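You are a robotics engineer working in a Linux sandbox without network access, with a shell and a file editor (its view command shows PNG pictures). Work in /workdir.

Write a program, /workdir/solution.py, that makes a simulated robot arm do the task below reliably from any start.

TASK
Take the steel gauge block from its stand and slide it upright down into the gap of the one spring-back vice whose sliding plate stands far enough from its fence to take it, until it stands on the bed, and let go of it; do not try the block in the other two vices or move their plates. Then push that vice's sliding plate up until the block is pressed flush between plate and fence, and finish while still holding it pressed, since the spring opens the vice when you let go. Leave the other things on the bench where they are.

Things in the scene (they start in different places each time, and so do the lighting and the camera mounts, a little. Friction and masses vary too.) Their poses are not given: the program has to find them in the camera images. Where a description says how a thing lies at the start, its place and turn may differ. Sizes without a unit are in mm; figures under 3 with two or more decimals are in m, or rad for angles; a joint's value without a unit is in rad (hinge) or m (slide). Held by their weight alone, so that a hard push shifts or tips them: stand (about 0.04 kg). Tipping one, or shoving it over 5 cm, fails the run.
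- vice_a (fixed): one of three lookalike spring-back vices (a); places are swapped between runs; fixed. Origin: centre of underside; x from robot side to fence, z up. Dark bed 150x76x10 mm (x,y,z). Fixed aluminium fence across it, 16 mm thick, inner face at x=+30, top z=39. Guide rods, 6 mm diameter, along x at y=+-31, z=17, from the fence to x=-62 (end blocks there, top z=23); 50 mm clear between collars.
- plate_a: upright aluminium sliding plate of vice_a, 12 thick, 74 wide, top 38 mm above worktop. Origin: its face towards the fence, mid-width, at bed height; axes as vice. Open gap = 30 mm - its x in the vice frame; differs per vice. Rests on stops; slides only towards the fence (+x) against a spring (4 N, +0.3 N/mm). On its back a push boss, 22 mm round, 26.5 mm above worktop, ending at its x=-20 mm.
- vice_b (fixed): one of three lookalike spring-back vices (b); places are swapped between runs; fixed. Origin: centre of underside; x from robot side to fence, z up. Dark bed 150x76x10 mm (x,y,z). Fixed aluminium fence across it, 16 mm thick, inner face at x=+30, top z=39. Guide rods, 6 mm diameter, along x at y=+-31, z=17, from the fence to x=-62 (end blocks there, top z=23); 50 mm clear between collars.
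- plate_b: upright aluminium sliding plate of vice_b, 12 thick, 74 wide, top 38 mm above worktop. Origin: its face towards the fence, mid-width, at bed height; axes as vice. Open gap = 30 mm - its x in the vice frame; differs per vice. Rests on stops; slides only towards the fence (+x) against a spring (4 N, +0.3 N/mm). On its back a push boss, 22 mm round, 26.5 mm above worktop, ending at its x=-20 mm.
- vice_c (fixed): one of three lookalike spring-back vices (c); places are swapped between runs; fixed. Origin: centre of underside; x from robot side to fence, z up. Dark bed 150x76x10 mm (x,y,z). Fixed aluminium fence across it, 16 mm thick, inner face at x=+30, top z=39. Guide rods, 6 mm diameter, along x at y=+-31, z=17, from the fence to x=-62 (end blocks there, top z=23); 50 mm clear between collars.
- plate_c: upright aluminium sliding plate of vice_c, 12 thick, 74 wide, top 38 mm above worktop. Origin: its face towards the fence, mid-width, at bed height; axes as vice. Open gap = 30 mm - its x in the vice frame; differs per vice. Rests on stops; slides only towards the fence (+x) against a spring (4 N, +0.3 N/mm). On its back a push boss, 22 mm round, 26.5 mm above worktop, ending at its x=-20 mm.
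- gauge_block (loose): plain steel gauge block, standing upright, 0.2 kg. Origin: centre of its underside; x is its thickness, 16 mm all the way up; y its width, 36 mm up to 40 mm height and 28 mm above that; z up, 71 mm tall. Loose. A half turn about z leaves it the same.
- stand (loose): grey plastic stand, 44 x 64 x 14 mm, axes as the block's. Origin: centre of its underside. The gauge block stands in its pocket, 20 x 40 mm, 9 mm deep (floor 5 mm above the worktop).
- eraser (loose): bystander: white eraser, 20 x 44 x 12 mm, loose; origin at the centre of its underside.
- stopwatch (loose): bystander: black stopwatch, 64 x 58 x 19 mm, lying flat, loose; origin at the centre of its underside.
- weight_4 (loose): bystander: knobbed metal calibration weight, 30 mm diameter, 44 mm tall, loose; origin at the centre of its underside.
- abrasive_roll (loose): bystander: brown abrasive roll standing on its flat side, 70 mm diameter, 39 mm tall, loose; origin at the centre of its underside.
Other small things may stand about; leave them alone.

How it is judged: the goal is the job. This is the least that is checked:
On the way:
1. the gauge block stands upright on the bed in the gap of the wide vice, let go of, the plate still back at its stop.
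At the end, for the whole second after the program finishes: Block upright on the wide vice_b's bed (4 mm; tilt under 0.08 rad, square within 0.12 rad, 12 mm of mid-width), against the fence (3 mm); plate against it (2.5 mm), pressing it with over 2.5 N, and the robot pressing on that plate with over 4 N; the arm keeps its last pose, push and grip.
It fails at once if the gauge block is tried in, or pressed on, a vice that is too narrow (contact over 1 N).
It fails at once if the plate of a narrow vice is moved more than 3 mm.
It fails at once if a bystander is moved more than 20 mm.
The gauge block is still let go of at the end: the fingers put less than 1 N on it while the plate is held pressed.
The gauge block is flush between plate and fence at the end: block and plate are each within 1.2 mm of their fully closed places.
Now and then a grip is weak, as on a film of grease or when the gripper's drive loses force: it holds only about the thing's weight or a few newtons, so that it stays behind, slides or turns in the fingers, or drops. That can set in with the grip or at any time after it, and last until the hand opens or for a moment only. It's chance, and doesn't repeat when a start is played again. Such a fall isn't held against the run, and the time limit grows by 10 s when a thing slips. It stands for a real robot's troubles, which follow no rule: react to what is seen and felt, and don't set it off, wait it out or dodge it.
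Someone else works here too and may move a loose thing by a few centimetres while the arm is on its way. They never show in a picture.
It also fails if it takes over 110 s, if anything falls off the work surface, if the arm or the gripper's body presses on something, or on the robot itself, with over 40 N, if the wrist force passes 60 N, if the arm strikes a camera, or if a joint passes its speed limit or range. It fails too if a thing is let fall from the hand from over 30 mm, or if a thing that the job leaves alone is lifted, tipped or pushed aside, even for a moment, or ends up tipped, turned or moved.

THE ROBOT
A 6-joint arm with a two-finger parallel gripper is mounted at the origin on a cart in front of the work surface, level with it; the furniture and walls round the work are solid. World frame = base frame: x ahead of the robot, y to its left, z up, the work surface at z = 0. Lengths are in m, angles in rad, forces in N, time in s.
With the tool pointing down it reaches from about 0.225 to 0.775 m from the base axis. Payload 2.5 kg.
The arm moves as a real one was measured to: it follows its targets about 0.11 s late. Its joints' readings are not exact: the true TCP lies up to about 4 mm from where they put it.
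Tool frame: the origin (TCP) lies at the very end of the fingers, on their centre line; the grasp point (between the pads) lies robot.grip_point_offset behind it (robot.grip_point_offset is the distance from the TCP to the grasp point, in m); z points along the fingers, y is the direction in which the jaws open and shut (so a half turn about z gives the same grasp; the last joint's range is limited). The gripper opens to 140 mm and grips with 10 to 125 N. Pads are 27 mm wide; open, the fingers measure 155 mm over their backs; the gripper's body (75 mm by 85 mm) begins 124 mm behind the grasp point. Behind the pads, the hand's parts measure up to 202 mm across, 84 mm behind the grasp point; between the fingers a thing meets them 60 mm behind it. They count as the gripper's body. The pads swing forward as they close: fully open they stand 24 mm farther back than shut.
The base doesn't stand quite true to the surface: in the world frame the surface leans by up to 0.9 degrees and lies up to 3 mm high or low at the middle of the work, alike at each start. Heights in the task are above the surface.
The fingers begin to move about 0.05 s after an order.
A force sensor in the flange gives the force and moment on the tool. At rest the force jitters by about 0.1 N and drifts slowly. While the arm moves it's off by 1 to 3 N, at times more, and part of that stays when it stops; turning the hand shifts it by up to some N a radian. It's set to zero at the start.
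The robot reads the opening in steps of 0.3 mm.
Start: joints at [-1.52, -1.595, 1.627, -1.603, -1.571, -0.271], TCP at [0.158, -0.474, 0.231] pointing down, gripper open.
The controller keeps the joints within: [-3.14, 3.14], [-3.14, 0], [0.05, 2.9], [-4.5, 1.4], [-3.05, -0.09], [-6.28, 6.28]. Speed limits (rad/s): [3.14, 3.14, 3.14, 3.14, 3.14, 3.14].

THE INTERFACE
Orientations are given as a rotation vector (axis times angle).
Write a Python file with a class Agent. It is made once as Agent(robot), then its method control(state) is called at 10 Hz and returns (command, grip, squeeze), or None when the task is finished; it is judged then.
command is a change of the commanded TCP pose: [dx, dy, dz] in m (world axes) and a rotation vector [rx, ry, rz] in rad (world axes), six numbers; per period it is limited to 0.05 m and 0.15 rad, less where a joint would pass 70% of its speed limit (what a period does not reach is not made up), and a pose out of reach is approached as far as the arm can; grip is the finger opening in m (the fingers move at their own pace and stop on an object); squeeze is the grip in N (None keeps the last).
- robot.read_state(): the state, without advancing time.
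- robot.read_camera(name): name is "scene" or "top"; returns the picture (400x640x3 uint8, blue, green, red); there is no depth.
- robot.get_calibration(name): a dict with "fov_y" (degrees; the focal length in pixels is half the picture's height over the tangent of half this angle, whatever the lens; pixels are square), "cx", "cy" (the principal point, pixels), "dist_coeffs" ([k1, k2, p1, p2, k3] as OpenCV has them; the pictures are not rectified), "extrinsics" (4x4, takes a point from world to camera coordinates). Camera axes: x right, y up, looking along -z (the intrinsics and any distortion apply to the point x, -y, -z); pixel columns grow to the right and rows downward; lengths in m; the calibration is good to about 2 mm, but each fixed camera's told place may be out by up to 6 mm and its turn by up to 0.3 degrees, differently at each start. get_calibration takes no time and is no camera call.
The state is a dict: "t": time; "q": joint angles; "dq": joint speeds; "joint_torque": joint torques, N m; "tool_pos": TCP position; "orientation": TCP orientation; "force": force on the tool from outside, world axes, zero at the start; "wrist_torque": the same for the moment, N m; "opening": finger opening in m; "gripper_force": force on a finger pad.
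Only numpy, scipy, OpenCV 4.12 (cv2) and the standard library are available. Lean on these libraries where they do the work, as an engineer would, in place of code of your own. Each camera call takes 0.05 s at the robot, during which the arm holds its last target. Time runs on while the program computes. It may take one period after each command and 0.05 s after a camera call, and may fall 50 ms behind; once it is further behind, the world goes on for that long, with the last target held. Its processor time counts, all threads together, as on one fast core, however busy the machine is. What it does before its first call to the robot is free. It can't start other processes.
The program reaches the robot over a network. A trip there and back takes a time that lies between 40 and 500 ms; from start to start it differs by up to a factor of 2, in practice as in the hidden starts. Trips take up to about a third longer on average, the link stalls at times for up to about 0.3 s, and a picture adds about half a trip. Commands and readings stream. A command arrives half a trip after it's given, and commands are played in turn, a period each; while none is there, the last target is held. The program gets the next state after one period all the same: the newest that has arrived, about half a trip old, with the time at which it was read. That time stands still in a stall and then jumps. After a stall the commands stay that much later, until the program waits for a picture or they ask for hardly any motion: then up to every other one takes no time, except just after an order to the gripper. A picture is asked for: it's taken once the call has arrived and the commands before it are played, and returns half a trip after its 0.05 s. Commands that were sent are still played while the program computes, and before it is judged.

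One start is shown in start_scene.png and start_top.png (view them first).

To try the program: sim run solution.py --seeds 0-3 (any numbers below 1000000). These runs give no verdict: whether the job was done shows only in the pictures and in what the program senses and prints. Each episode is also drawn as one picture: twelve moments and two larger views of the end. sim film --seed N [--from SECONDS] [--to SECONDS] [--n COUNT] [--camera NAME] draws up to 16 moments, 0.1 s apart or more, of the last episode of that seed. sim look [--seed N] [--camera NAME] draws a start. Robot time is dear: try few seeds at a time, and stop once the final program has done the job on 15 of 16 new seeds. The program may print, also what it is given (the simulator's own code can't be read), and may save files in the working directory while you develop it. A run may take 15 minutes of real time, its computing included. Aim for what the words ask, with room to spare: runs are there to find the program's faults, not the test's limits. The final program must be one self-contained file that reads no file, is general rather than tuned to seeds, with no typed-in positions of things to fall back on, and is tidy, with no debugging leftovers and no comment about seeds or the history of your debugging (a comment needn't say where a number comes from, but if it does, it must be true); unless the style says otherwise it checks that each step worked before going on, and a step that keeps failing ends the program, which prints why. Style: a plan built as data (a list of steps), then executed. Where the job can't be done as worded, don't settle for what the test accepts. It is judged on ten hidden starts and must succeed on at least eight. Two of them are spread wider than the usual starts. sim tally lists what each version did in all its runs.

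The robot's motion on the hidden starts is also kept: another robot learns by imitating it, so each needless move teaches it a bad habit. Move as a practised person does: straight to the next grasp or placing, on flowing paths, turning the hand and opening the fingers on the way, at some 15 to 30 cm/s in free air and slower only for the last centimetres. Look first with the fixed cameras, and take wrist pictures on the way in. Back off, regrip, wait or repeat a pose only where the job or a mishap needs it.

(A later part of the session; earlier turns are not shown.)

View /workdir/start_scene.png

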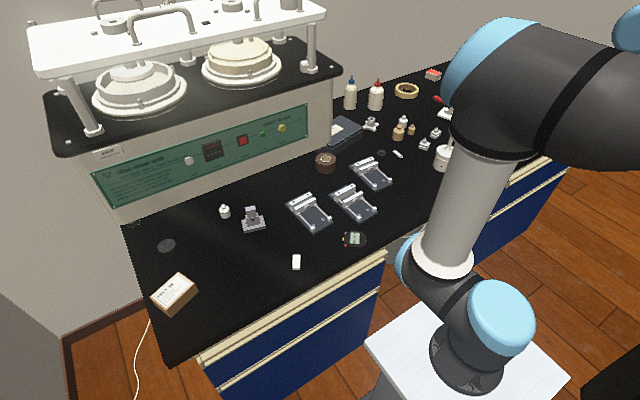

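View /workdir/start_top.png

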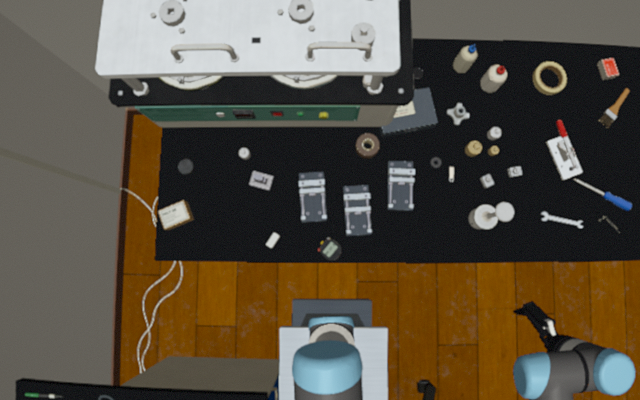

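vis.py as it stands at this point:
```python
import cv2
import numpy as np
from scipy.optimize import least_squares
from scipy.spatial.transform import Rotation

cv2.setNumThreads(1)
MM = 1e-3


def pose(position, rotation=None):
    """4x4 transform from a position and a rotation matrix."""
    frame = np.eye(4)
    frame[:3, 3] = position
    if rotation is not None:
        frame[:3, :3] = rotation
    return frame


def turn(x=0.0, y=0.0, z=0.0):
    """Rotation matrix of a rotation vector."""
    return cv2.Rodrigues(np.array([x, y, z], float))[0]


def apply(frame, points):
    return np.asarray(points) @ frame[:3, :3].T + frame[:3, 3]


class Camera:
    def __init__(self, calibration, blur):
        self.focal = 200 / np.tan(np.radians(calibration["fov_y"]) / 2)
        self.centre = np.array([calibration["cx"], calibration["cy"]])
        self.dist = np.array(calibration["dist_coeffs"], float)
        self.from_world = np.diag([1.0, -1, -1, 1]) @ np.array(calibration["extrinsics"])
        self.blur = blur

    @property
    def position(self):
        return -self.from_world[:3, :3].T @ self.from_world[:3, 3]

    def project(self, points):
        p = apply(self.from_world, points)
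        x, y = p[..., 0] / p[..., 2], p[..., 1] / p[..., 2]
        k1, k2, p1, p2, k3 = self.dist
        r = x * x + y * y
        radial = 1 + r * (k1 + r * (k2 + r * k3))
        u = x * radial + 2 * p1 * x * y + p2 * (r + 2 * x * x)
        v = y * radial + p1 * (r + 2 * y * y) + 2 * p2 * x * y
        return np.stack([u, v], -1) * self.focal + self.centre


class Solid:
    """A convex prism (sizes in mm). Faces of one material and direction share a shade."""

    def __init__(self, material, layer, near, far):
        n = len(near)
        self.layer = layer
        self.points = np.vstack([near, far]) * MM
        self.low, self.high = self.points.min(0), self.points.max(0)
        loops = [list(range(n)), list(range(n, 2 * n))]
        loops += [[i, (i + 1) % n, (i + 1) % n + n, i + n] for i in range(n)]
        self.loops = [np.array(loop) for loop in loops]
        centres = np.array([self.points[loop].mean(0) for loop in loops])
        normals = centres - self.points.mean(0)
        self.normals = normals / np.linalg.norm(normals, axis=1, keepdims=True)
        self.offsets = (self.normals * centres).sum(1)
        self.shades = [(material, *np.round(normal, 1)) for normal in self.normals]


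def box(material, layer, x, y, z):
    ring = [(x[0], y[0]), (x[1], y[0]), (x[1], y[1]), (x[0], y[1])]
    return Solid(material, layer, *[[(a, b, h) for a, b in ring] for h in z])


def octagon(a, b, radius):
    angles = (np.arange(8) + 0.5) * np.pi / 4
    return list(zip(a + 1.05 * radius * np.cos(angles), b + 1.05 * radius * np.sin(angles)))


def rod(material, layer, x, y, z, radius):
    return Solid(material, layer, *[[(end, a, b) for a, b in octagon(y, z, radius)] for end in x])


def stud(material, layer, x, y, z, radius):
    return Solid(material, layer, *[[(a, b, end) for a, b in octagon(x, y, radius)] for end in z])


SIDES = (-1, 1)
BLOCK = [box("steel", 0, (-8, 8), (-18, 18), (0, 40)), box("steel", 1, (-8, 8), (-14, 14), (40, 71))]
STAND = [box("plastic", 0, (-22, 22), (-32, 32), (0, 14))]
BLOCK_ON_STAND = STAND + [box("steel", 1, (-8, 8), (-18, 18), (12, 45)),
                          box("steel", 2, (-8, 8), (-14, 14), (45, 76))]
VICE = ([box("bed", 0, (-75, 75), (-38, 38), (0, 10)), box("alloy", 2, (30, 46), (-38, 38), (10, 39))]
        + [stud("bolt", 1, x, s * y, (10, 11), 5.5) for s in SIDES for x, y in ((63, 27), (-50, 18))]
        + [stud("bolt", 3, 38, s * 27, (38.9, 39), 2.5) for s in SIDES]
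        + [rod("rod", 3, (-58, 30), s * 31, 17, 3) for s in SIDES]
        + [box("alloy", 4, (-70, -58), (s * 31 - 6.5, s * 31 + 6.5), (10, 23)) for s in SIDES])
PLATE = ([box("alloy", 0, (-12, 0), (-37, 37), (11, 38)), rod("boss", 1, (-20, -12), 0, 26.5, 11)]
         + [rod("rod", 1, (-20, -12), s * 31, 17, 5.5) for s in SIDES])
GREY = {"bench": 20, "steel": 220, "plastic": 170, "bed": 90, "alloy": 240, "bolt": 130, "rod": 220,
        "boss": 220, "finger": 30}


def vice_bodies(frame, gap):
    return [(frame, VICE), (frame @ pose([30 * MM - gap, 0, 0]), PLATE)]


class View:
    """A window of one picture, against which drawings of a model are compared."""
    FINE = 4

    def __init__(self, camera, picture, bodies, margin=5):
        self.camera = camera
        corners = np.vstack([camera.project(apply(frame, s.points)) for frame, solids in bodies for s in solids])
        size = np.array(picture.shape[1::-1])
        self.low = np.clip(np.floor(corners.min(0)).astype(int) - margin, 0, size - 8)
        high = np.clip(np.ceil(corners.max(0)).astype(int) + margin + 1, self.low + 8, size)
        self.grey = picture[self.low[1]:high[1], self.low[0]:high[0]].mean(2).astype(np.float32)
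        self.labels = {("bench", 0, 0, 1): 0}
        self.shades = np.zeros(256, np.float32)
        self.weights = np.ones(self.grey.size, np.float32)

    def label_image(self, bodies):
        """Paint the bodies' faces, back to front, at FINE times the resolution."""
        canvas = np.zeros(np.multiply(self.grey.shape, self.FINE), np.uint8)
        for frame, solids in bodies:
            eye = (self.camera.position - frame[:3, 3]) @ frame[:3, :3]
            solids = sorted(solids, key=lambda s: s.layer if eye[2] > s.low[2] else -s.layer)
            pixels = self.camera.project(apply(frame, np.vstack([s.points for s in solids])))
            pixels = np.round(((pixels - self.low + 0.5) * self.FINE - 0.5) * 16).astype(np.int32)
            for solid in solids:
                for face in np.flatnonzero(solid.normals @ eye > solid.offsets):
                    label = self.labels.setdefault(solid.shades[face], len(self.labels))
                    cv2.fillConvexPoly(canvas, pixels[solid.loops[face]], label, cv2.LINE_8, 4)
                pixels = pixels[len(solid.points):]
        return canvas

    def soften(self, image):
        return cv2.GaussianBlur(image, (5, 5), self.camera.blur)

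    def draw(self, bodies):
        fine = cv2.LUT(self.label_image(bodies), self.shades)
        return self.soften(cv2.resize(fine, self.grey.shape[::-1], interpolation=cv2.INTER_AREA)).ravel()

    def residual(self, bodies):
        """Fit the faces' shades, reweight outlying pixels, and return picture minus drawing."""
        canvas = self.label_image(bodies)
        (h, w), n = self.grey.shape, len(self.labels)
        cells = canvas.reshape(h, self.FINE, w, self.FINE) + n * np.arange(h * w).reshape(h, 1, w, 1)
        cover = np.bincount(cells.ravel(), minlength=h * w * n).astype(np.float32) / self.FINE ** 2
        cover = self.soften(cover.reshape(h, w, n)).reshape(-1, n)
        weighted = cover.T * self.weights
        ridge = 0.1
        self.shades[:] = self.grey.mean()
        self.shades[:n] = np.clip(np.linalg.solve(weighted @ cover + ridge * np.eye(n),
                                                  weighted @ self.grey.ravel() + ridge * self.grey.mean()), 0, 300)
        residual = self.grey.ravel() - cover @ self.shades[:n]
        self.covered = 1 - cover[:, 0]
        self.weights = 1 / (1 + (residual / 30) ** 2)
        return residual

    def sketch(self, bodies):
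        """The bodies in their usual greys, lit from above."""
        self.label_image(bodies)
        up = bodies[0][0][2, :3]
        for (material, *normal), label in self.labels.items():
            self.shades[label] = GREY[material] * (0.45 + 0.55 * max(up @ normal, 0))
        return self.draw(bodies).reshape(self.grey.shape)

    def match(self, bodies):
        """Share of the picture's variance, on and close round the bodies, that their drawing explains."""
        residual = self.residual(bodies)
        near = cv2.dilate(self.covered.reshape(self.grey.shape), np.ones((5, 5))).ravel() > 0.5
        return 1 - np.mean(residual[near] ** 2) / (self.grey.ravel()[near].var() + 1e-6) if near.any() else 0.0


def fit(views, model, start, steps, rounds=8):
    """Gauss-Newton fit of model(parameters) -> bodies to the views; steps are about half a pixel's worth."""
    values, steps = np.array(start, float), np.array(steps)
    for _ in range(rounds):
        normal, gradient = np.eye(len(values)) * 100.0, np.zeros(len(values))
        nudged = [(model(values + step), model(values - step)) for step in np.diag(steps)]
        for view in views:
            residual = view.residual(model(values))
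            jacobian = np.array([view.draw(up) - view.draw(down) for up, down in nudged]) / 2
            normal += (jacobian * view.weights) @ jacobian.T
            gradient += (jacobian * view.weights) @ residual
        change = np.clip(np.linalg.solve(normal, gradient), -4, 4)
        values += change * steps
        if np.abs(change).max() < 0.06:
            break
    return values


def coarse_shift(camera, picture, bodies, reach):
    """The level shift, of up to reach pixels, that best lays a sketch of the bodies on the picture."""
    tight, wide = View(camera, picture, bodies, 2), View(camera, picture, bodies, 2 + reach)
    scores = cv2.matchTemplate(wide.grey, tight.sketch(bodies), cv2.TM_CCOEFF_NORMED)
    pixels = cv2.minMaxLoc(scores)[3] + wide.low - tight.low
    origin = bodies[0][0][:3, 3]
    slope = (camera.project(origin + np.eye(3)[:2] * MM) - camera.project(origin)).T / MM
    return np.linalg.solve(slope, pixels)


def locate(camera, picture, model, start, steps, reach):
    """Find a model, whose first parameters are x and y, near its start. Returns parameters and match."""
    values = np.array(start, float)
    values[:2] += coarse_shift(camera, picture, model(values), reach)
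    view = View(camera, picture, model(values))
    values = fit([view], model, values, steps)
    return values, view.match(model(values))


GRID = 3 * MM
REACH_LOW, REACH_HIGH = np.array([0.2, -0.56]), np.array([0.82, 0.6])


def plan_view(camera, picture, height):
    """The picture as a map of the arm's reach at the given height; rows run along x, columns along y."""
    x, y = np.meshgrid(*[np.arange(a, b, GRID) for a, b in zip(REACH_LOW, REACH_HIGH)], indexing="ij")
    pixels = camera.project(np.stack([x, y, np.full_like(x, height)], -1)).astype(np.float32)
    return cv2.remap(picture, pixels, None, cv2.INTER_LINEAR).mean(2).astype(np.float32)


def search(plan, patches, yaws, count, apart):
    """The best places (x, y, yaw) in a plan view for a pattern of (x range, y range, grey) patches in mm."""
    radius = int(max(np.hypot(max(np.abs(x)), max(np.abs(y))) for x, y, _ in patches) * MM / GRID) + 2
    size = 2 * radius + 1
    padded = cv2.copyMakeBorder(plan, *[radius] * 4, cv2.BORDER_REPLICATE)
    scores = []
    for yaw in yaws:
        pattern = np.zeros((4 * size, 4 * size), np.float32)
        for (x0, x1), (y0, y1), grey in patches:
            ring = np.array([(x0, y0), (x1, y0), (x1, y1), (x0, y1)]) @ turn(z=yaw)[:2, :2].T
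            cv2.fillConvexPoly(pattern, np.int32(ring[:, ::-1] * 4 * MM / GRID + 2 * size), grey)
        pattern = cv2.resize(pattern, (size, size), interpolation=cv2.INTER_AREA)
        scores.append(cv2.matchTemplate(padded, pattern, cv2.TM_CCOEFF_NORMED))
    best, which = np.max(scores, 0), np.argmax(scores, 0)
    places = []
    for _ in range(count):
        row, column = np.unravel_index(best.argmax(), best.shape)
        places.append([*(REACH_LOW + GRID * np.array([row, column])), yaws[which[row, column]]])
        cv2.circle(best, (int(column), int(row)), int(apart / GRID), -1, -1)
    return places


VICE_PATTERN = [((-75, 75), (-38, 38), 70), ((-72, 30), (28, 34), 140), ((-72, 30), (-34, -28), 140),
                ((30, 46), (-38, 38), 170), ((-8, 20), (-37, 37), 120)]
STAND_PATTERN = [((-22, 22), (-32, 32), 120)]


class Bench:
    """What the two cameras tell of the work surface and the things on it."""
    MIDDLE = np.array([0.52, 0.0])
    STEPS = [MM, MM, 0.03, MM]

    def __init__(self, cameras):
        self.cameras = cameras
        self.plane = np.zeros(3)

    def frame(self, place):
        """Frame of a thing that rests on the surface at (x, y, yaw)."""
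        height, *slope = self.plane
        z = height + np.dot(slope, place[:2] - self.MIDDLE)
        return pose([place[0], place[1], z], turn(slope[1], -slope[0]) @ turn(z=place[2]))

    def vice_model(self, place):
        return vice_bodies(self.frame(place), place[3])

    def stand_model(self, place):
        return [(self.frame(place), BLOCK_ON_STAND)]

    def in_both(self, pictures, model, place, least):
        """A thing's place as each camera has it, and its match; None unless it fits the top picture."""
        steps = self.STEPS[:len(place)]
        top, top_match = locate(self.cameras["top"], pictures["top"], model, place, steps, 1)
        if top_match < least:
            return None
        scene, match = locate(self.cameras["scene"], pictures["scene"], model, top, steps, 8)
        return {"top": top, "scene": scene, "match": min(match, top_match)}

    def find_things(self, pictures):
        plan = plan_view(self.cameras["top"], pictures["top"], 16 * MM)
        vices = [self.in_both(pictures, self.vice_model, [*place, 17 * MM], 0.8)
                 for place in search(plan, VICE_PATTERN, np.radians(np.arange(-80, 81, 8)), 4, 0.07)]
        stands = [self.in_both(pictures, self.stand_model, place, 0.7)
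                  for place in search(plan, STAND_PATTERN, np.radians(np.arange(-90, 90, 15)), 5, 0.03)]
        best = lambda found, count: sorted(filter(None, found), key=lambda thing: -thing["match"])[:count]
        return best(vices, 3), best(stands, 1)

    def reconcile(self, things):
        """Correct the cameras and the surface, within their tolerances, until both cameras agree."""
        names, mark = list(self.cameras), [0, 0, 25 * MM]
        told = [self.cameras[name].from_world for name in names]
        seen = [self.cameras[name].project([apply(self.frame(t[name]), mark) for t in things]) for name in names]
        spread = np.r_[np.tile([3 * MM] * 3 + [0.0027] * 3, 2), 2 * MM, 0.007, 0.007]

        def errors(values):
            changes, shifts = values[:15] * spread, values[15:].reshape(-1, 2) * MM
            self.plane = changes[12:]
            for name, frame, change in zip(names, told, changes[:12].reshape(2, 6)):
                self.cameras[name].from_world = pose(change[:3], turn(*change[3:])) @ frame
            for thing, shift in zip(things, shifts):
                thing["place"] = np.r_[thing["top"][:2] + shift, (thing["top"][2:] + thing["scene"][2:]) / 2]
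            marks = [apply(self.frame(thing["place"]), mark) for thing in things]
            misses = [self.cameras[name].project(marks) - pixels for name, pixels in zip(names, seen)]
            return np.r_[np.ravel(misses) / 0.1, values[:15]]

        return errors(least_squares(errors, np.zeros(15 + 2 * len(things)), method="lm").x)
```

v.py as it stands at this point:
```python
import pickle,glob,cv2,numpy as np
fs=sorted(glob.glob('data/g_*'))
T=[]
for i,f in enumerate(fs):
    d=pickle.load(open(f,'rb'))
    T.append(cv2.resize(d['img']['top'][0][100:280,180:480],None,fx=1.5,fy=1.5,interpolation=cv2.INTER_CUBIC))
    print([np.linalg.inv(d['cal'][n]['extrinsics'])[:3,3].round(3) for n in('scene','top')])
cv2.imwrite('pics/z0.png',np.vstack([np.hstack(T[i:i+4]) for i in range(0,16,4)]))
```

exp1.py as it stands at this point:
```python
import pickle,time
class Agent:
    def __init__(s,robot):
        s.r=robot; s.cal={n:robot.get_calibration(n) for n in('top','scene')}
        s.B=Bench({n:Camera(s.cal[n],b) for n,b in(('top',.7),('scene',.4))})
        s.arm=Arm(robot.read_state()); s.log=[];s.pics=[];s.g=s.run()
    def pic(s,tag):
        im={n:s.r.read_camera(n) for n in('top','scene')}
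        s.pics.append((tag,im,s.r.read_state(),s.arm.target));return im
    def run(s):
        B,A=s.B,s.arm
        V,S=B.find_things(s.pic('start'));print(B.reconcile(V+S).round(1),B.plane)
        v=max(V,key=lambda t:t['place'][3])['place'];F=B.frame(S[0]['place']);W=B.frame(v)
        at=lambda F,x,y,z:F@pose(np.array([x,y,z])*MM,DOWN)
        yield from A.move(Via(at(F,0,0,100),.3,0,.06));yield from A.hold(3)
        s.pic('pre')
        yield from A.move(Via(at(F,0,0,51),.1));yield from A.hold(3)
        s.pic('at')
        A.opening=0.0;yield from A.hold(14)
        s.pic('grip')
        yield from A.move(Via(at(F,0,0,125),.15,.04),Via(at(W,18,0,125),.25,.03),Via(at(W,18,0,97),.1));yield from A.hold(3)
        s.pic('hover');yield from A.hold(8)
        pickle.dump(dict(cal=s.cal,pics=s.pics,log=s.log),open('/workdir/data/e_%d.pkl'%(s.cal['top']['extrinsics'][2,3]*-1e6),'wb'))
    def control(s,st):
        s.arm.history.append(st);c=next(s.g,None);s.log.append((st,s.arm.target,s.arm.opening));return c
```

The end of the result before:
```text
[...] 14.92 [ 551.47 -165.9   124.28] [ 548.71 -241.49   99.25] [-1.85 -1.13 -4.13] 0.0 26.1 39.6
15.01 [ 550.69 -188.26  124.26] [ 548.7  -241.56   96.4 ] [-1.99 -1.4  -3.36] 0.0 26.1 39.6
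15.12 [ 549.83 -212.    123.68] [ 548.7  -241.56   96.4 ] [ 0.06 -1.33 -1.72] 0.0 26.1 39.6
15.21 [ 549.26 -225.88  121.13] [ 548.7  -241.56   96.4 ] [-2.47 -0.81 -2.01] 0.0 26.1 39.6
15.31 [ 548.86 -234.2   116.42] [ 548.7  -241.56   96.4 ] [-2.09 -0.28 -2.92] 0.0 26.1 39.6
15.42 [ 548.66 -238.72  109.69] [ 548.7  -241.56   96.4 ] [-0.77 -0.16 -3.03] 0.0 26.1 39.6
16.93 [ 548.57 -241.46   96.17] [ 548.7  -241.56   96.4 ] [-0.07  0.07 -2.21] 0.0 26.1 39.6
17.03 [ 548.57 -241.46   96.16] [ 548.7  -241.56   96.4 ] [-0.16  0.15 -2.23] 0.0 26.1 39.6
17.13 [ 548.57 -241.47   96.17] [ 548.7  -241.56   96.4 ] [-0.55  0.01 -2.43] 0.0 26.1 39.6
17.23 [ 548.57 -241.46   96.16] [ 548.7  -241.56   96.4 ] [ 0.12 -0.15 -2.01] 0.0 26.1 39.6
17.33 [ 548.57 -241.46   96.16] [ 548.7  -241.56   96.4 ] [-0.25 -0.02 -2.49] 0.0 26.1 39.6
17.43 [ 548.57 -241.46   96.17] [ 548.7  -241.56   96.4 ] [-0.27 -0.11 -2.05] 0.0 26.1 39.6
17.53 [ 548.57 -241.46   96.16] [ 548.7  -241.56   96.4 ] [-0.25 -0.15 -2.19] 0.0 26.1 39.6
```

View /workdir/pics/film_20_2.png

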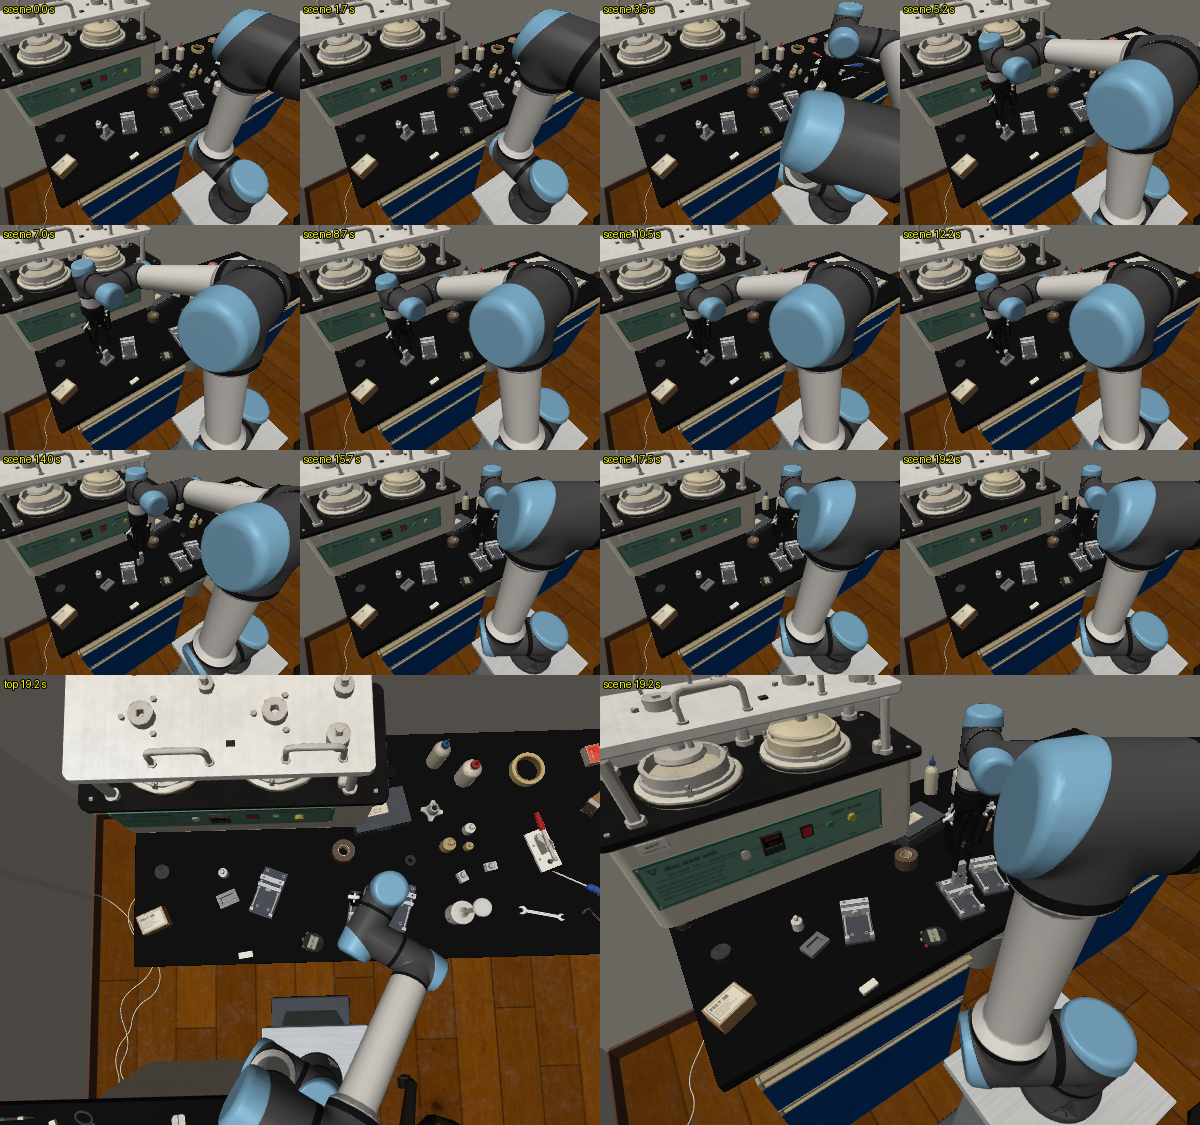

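```bash
cd /workdir; python3 - <<'E'
s=open('vis.py').read()
s=s.replace('''        normals = centres - self.points.mean(0)
''','''        normals = np.array([np.cross(*np.diff(self.points[loop[:3]], axis=0)) for loop in loops])
        normals *= np.sign((normals * (centres - self.points.mean(0))).sum(1))[:, None]
''')
open('vis.py','w').write(s)
E
cat > cap.py <<'E'
import pickle,glob,numpy as np
from vis import *
np.set_printoptions(precision=2,suppress=True,linewidth=200)
def ring(r,z):
    a=np.arange(20)*np.pi/10;return np.c_[r*np.cos(a),r*np.sin(a),0*a+z]
D=np.diag([1.,-1,-1]);pics=[];R=[]
for f in sorted(glob.glob('data/e_*')):
  d=pickle.load(open(f,'rb'));cams={n:Camera(d['cal'][n],b) for n,b in(('top',.7),('scene',.4))}
  B=Bench(cams);V,S=B.find_things(d['pics'][0][1]);B.reconcile(V+S)
  for k in(2,4):
    _,im,st,T=d['pics'][k];H=pose(st['tool_pos'],turn(*st['orientation'])@D)
    m=lambda p:[(pose(p[:3]*MM)@H,[Solid('cap',0,ring(p[3],395-p[4]),ring(p[3],395-p[5])),Solid('cap',1,ring(p[3],395-p[5]),ring(p[3]-p[6],395))])]
    p=np.array([0,0,0,39,22,5,5.])
    bl=lambda i:np.clip(3*(i[...,:1].astype('f4')-i[...,2:]),0,255)
    vs=[View(cams[n],bl(im[n]),m(p),8) for n in cams]
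    p=fit(vs,m,p,[1]*7,40);print(p,[v.match(m(p)) for v in vs]);R.append(p)
    pics.append(np.hstack([cv2.resize(a,(220,200),interpolation=0) for v in vs for a in(v.grey,v.draw(m(p)).reshape(v.grey.shape))]))
print(np.mean(R,0))
cv2.imwrite('pics/z0.png',np.hstack([np.vstack(pics[::2]),np.vstack(pics[1::2])]).clip(0,255).astype('u1'))
E
python3 cap.py
python3 - <<'E'
s=open('/workdir/exp1.py').read()
s=s.replace("s.pic('pre')","pass").replace("s.pic('at')","A.squeeze=20").replace("s.pic('grip')","pass").replace('hold(14)','hold(5)')
s=s.replace("s.pic('hover');yield from A.hold(8)","""yield from A.move(Via(at(W,18,0,60),.03));s.n=len(s.log)
        yield from A.hold(6);f0=A.state['force']
        for i in range(60):
            if A.state['force'][2]-f0[2]>20:break
            yield A.command(pose([0,0,-.0003])@A.target)
        yield from A.hold(7)
        A.opening=.05;yield from A.hold(4);s.pic('rel')
        yield from A.move(Via(at(W,-15,0,56),.1,.01),Via(at(W,-38,0,52),.1,.01,0.),Via(at(W,-38,0,20),.1,.005),Via(at(W,-30,0,20),.03));yield from A.hold(6);f0=A.state['force']
        for i in range(70):
            if (A.state['force']-f0)@W[:3,0]<-14:break
            yield A.command(pose(W[:3,0]*.0003)@A.target)
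        yield from A.hold(20)
        np.set_printoptions(precision=2,suppress=True)
        I=np.linalg.inv(W)
        for st,T,op in s.log[s.n::2]: print('%.2f'%st['t'],apply(I,st['tool_pos'])*1000,apply(I,T[:3,3])*1000,st['force']@W[:3,:3],round(st['opening']*1000,1),round(st['gripper_force'],1))""").replace('/e_%d','/f_%d')
open('/workdir/exp2.py','w').write(s)
E
cat vis.py mot.py exp2.py > e.py; sim run e.py --seeds 0
```

View /workdir/pics/z0.png

```text
[ 0.66 -3.76  4.68 40.67 20.84  7.26  5.01] [np.float32(0.9811857), np.float32(0.83447415)]
[-3.5   2.07  7.8  39.14 17.09  7.68  3.28] [np.float32(0.99030834), np.float32(0.8085781)]
[-2.57 -1.58  3.61 39.61 18.45  7.61  3.97] [np.float32(0.9748542), np.float32(0.8425745)]
[-3.13  5.66  4.2  39.02 16.87  5.98  2.95] [np.float32(0.990587), np.float32(0.81493)]
[-0.36  0.96  5.05 38.99 22.22  6.65  2.94] [np.float32(0.98755354), np.float32(0.7481771)]
[-1.71  5.    6.41 38.81 16.58  5.8   2.91] [np.float32(0.9876636), np.float32(0.74503666)]
[-0.55 -1.6   2.95 40.35 18.53  7.43  3.91] [np.float32(0.9898329), np.float32(0.80796695)]
[-0.93  2.81  7.81 39.44 16.78  8.15  3.11] [np.float32(0.983464), np.float32(0.8176374)]
[-1.51  1.2   5.32 39.5  18.42  7.07  3.51]
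seed 0: ran (26.58 s, 0.34 s of it while the program computed)
  peaks (forces smoothed over 0.04 s; joint_speed as a share of its limit): {'wrist_N': 41.76, 'joint_speed': 0.3}
  printed:
    [ 0.3  0.1 -0.1  0.2 -0.2 -0.1  0.  -0.2 -0.4  0.1 -0.1 -0.3  0.3 -0.1
      0.1  0.2 -0.3 -0.5 -0.3  0.6 -0.3 -0.1  0.6  0.6  0.4 -1.   0.5  0.2
     -0.3 -0.6  0.9] [-0.00051513 -0.00414001  0.00608798]
    10.87 [17.85  0.1  74.86] [18.  0. 60.] [-6.88 -2.33 -1.91] 26.8 22.0
    11.03 [17.85  0.1  70.17] [18.  0. 60.] [-6.21 -2.54 -2.45] 26.8 22.0
    11.24 [17.85  0.1  63.75] [18.  0. 60.] [-6.76 -2.34 -3.21] 26.8 22.0
    11.46 [17.79  0.13 59.88] [18.  -0.  59.7] [-6.31 -2.45 -2.8 ] 26.8 22.0
    11.67 [17.84  0.1  59.77] [18.   -0.01 59.1 ] [-6.94 -2.43 -2.67] 26.8 22.0
    11.87 [17.85  0.1  59.78] [18.01 -0.01 58.5 ] [-6.96 -2.39 -2.54] 26.8 22.0
    12.03 [17.85  0.1  59.66] [18.01 -0.01 57.9 ] [-6.64 -2.55 -2.96] 26.8 22.0
    12.26 [17.85  0.1  59.01] [18.01 -0.02 57.3 ] [-6.49 -1.94 -2.79] 26.8 22.0
    12.47 [17.85  0.09 58.38] [18.01 -0.02 56.7 ] [-6.76 -1.67 -2.54] 26.8 22.0
    12.68 [17.85  0.09 57.76] [18.01 -0.03 56.1 ] [-6.49 -2.03 -2.71] 26.8 22.0
    12.85 [17.85  0.09 57.23] [18.02 -0.03 55.5 ] [-6.4  -1.92 -2.45] 26.8 22.0
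    13.07 [17.86  0.08 56.56] [18.02 -0.03 54.9 ] [-5.77 -2.2  -2.66] 26.8 22.0
    13.28 [18.06 -0.01 56.29] [18.02 -0.04 54.3 ] [-7.22 -1.48  3.53] 26.8 22.6
    13.41 [18.22 -0.11 56.21] [18.02 -0.04 53.7 ] [-8.56 -1.04  8.62] 26.8 23.0
    13.66 [18.56 -0.28 56.09] [18.02 -0.04 53.4 ] [-10.02   0.06  17.54] 26.8 23.8
    13.88 [18.85 -0.43 55.99] [18.02 -0.04 53.4 ] [-11.62   1.49  25.28] 26.8 24.5
    14.03 [19.07 -0.54 55.92] [18.02 -0.04 53.4 ] [-12.75   2.51  30.81] 26.8 25.0
    14.26 [19.29 -0.65 55.86] [18.02 -0.04 53.4 ] [-13.55   2.66  34.79] 26.8 25.4
    14.46 [19.3  -0.66 55.86] [18.02 -0.04 53.4 ] [-13.36   2.6   34.83] 26.8 25.4
    14.68 [19.3  -0.66 55.86] [18.02 -0.04 53.4 ] [-13.45   2.74  34.7 ] 26.8 25.4
    16.17 [18.03 -0.04 53.4 ] [ 7.82 -0.03 54.2 ] [-6.38 -2.31  0.07] 49.8 0.0
    16.35 [18.02 -0.04 53.4 ] [-10.69  -0.01  55.46] [-6.41 -2.1   0.02] 49.8 0.0
    16.56 [17.35 -0.07 53.45] [-29.03   0.    53.54] [-6.3  -2.43 -0.24] 49.8 0.0
    16.76 [ 7.61 -0.04 54.2 ] [-37.99   0.    42.51] [-5.93 -1.61 -0.63] 49.8 0.0
    16.97 [-10.56  -0.07  55.3 ] [-37.98   0.    24.36] [-6.83 -3.1  -0.34] 40.0 0.0
    17.17 [-27.73  -0.08  53.36] [-34.65  -0.    20.17] [-6.55 -2.18  0.42] 0.0 0.0
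    17.37 [-37.08  -0.11  42.88] [-30.   0.  20.] [-6.49 -2.93 -0.17] 0.0 0.0
    17.52 [-37.89  -0.01  29.  ] [-30.   0.  20.] [-6.79 -1.64 -1.93] 0.0 0.0
    17.76 [-34.96   0.05  20.49] [-30.   0.  20.] [-7.44 -1.71 -0.39] 0.0 0.0
    17.96 [-30.63  -0.    20.01] [-30.   0.  20.] [-6.23 -2.02 -0.04] 0.0 0.0
    18.15 [-30.02   0.01  19.98] [-29.4  -0.   20. ] [-5.95 -2.29  0.25] 0.0 0.0
    18.35 [-30.   0.  20.] [-28.8  -0.   20. ] [-6.2  -2.28 -0.11] 0.0 0.0
    18.53 [-29.99   0.    20.  ] [-28.2  -0.   20. ] [-6.16 -2.22  0.24] 0.0 0.0
    18.74 [-29.5   0.   20. ] [-27.6  -0.   20. ] [-6.59 -2.3  -0.  ] 0.0 0.0
    18.96 [-28.86   0.    20.  ] [-27.  -0.  20.] [-6.18 -2.61 -0.11] 0.0 0.0
    19.15 [-28.29   0.    20.  ] [-26.4  -0.   20. ] [-5.81 -2.62 -0.28] 0.0 0.0
    19.34 [-27.76   0.    20.  ] [-25.8  -0.   20. ] [-6.42 -2.26 -0.69] 0.0 0.0
    19.52 [-27.2   0.   20. ] [-25.2  -0.   20. ] [-6.05 -2.67 -0.43] 0.0 0.0
    19.76 [-26.8   -0.01  19.97] [-24.6  -0.   20. ] [-9.92 -1.41  2.75] 0.0 1.9
    19.94 [-26.28  -0.    19.98] [-24.  -0.  20.] [-10.24  -1.36   3.05] 0.0 2.0
    20.15 [-25.68  -0.01  19.98] [-23.4  -0.   20. ] [-10.12  -1.53   3.51] 0.0 2.1
    20.36 [-25.07  -0.    19.97] [-22.8  -0.   20. ] [-10.84  -1.23   3.26] 0.0 2.2
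    20.56 [-24.48   0.    19.97] [-22.2  -0.   20. ] [-10.41  -1.69   3.31] 0.0 2.3
    20.77 [-23.88   0.    19.97] [-21.6  -0.   20. ] [-10.84  -1.33   3.6 ] 0.0 2.4
    20.96 [-23.33  -0.    19.97] [-21.  -0.  20.] [-11.18  -1.45   3.92] 0.0 2.6
    21.13 [-22.85   0.    19.97] [-20.4  -0.   20. ] [-11.87  -1.27   4.04] 0.0 2.8
    21.35 [-22.21   0.    19.96] [-19.8  -0.   20. ] [-12.38  -1.3    4.65] 0.0 2.9
    21.54 [-21.65   0.    19.96] [-19.2  -0.   20. ] [-12.53  -0.93   4.63] 0.0 3.0
    21.77 [-21.     0.    19.96] [-18.6  -0.   20. ] [-12.07  -0.42   4.58] 0.0 3.1
    21.94 [-20.49   0.    19.96] [-18.  -0.  20.] [-12.6   -0.64   4.88] 0.0 3.1
    22.15 [-19.88   0.01  19.95] [-17.4  -0.   20. ] [-13.24  -0.61   4.58] 0.0 3.2
    22.36 [-19.27   0.    19.95] [-16.8  -0.   20. ] [-13.27  -0.37   5.12] 0.0 3.3
    22.50 [-18.86   0.    19.95] [-16.2  -0.   20. ] [-13.11  -0.61   4.93] 0.0 3.4
    22.76 [-18.64  -0.01  19.94] [-15.6  -0.   20. ] [-19.88   0.49  10.44] 0.0 6.5
    22.96 [-18.51  -0.03  19.92] [-15.6  -0.   20. ] [-25.67   1.68  15.12] 0.0 9.5
    23.10 [-18.42  -0.04  19.92] [-15.6  -0.   20. ] [-29.47   1.97  18.68] 0.0 11.5
    23.35 [-18.27  -0.06  19.9 ] [-15.6  -0.   20. ] [-36.71   3.18  24.76] 0.0 15.2
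    23.55 [-18.24  -0.07  19.91] [-15.6  -0.   20. ] [-38.53   3.4   26.26] 0.0 16.0
    23.75 [-18.23  -0.06  19.91] [-15.6  -0.   20. ] [-38.96   3.53  25.85] 0.0 16.0
    23.96 [-18.23  -0.06  19.91] [-15.6  -0.   20. ] [-38.16   3.58  26.01] 0.0 16.0
    24.06 [-18.24  -0.06  19.91] [-15.6  -0.   20. ] [-38.6    3.21  25.88] 0.0 16.0
    24.33 [-18.24  -0.07  19.9 ] [-15.6  -0.   20. ] [-38.39   3.11  25.96] 0.0 16.0
    24.52 [-18.24  -0.07  19.91] [-15.6  -0.   20. ] [-38.66   3.36  26.09] 0.0 16.0
    24.73 [-18.23  -0.06  19.91] [-15.6  -0.   20. ] [-38.77   3.22  26.05] 0.0 16.0
seed 0 drawn, picture: /workdir/pics/film_21_0.png
1 run
```

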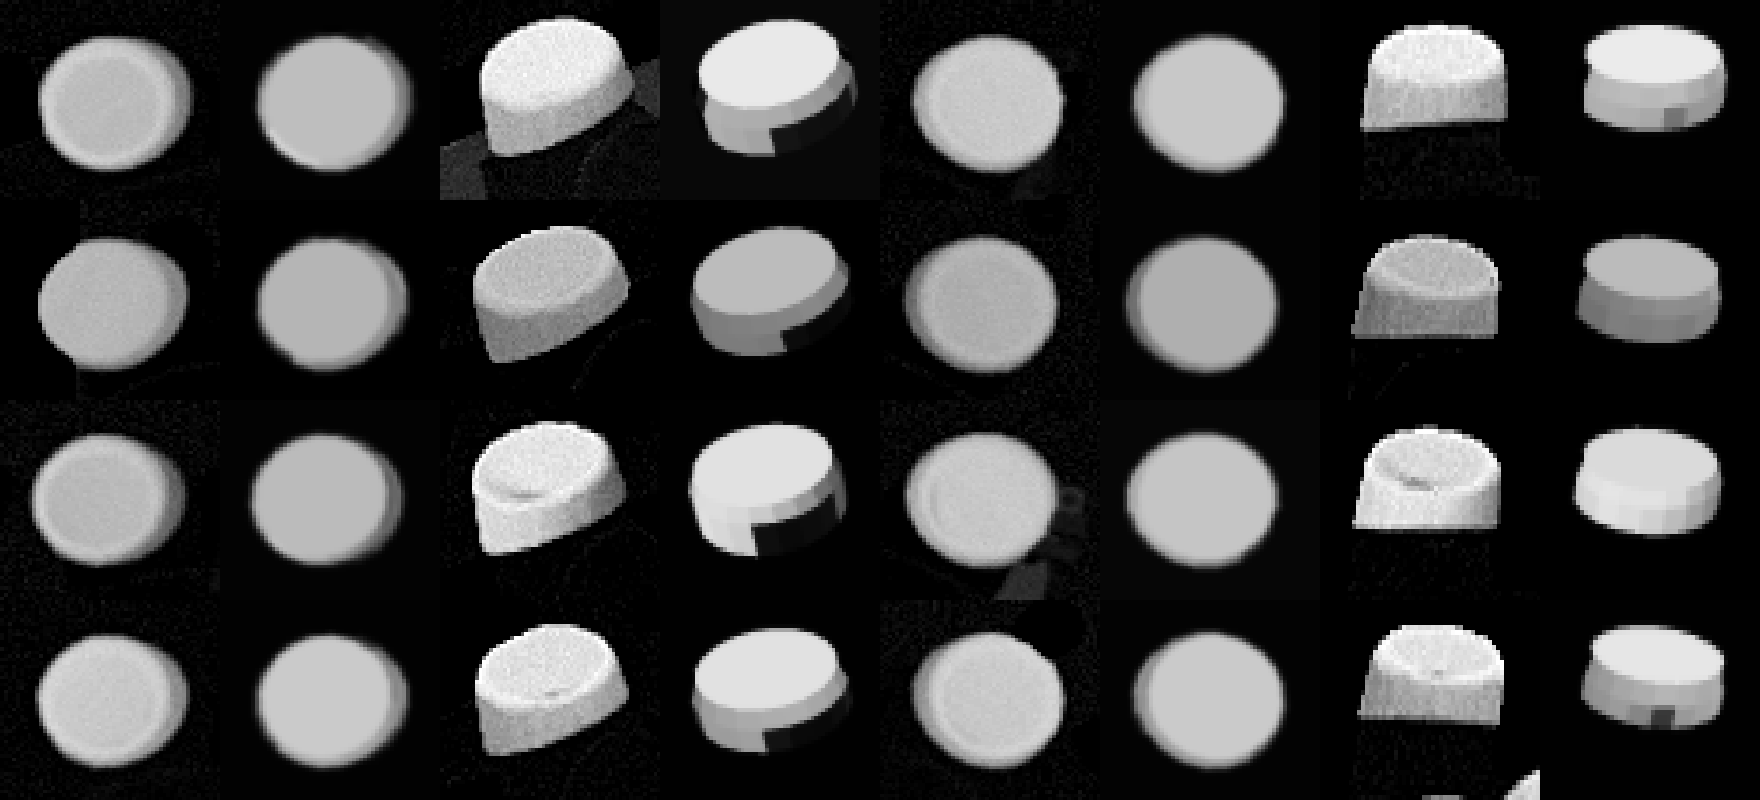

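```bash
cd /workdir; python3 - <<'E'
s=open('cap.py').read()
s=s.replace("turn(*st['orientation'])@D","turn(*st['orientation'])@turn(z=-st['q'][5])@D")
s=s.replace("ring(p[3],395-p[4])","ring(p[3]+p[8]*(p[4]-p[5]+p[7]*C)/20,395-p[4]-p[7]*C)").replace("22,5,5.]","22,5,5.,7,1]").replace("[1]*7","[1]*9").replace("pics=[];","pics=[];C=np.cos(np.arange(20)*np.pi/5);").replace('395','400')
s+='''
for f in sorted(glob.glob('data/e_*')):
  d=pickle.load(open(f,'rb'));cams={n:Camera(d['cal'][n],b) for n,b in(('top',.7),('scene',.4))}
  B=Bench(cams);V,S=B.find_things(d['pics'][0][1]);B.reconcile(V+S)
  print([(locate(cams['scene'],d['pics'][k][1]['scene'],B.stand_model,S[0]['place'],B.STEPS[:3],20)[0]-S[0]['place'])*1000 for k in(1,2,3)])
'''
open('cap.py','w').write(s)
E
python3 cap.py
```

View /workdir/pics/z0.png

View /workdir/pics/film_21_0.png

```text
[ 0.09 -2.24  0.68 39.66 17.73  5.49  3.7  -5.23  0.84] [np.float32(0.9863767), np.float32(0.8859609)]
[-2.87  1.82  2.75 38.69 19.25  4.92  3.   -5.69  0.24] [np.float32(0.9892318), np.float32(0.88309586)]
[-2.56 -1.38 -0.83 38.18 17.91  6.65  2.84 -6.    0.53] [np.float32(0.97191536), np.float32(0.9235197)]
[-3.35  5.33 -0.84 37.8  19.22  7.31  1.98 -5.69  1.61] [np.float32(0.990629), np.float32(0.90054715)]
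[-0.99  0.65  1.18 38.21 19.    5.2   2.7  -6.04  0.76] [np.float32(0.98702043), np.float32(0.9055103)]
[-1.69  4.15  1.45 38.16 19.31  4.33  3.12 -5.34  0.47] [np.float32(0.9836444), np.float32(0.8990886)]
[-0.96 -1.43 -1.21 39.07 17.31  6.7   2.87 -5.87  0.62] [np.float32(0.9908033), np.float32(0.89662296)]
[-1.09  2.83  3.16 38.95 18.82  7.03  2.67 -5.66  0.06] [np.float32(0.98254466), np.float32(0.8979855)]
[-1.68  1.22  0.79 38.59 18.57  5.95  2.86 -5.69  0.64]
[array([-0.04,  0.13,  6.72]), array([-0.01,  0.11, 10.62]), array([-0.03,  0.03,  9.42])]
[array([-0.02,  0.06, -0.7 ]), array([ 0.01,  0.09, -0.89]), array([ 0.24,  0.28, -6.51])]
[array([0.15, 0.09, 0.74]), array([0.25, 0.04, 4.04]), array([-0.02,  0.66,  8.1 ])]
[array([0.13, 0.01, 6.02]), array([ 0.1 , -0.02,  5.54]), array([ 0.18, -0.2 ,  6.42])]
```

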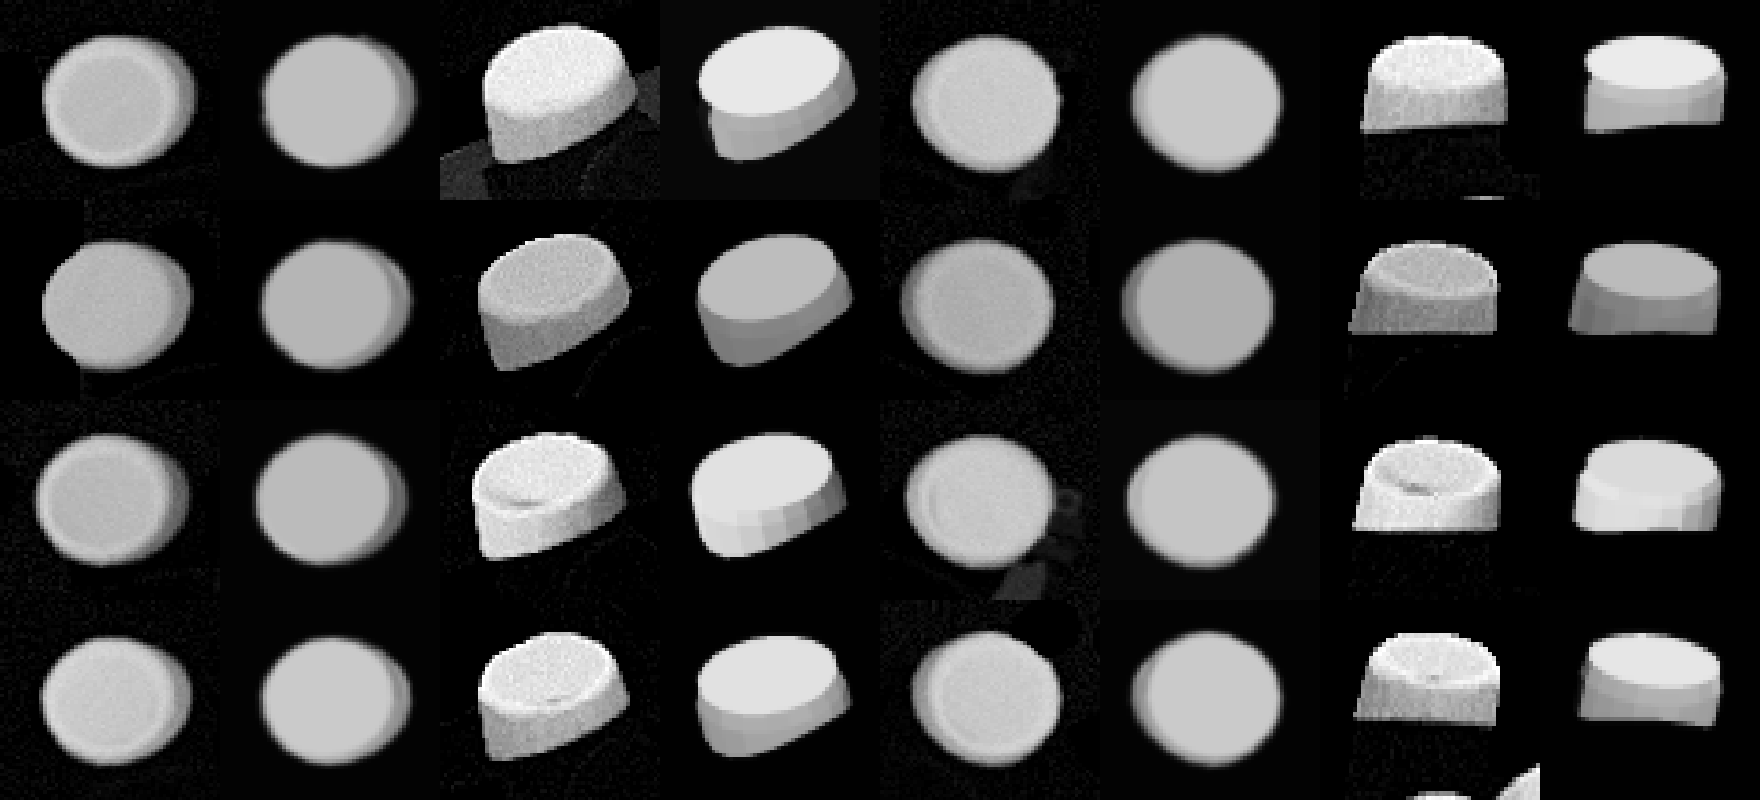

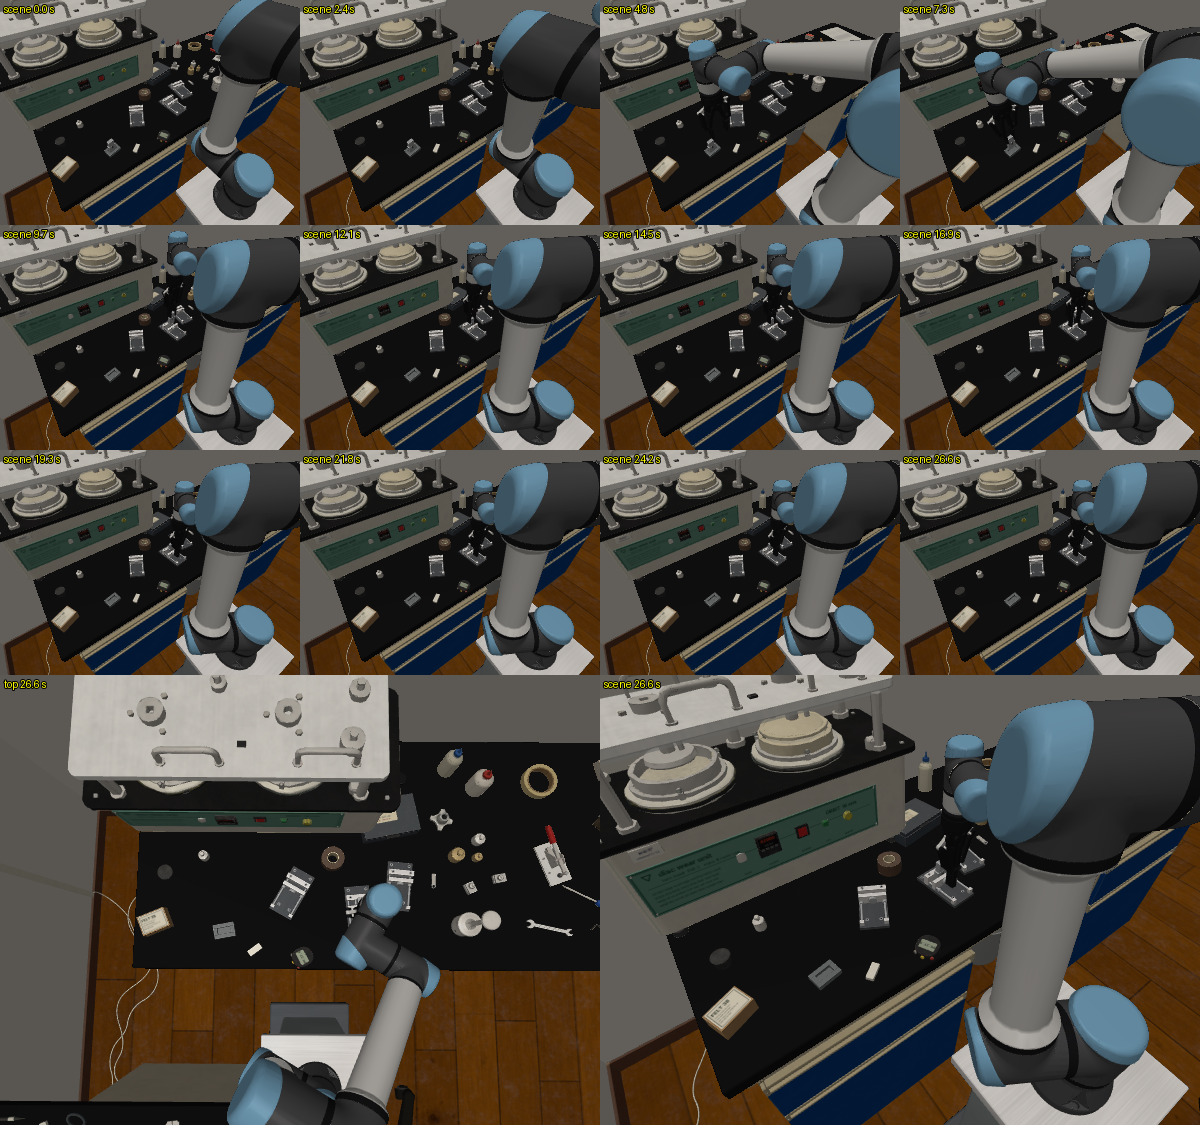

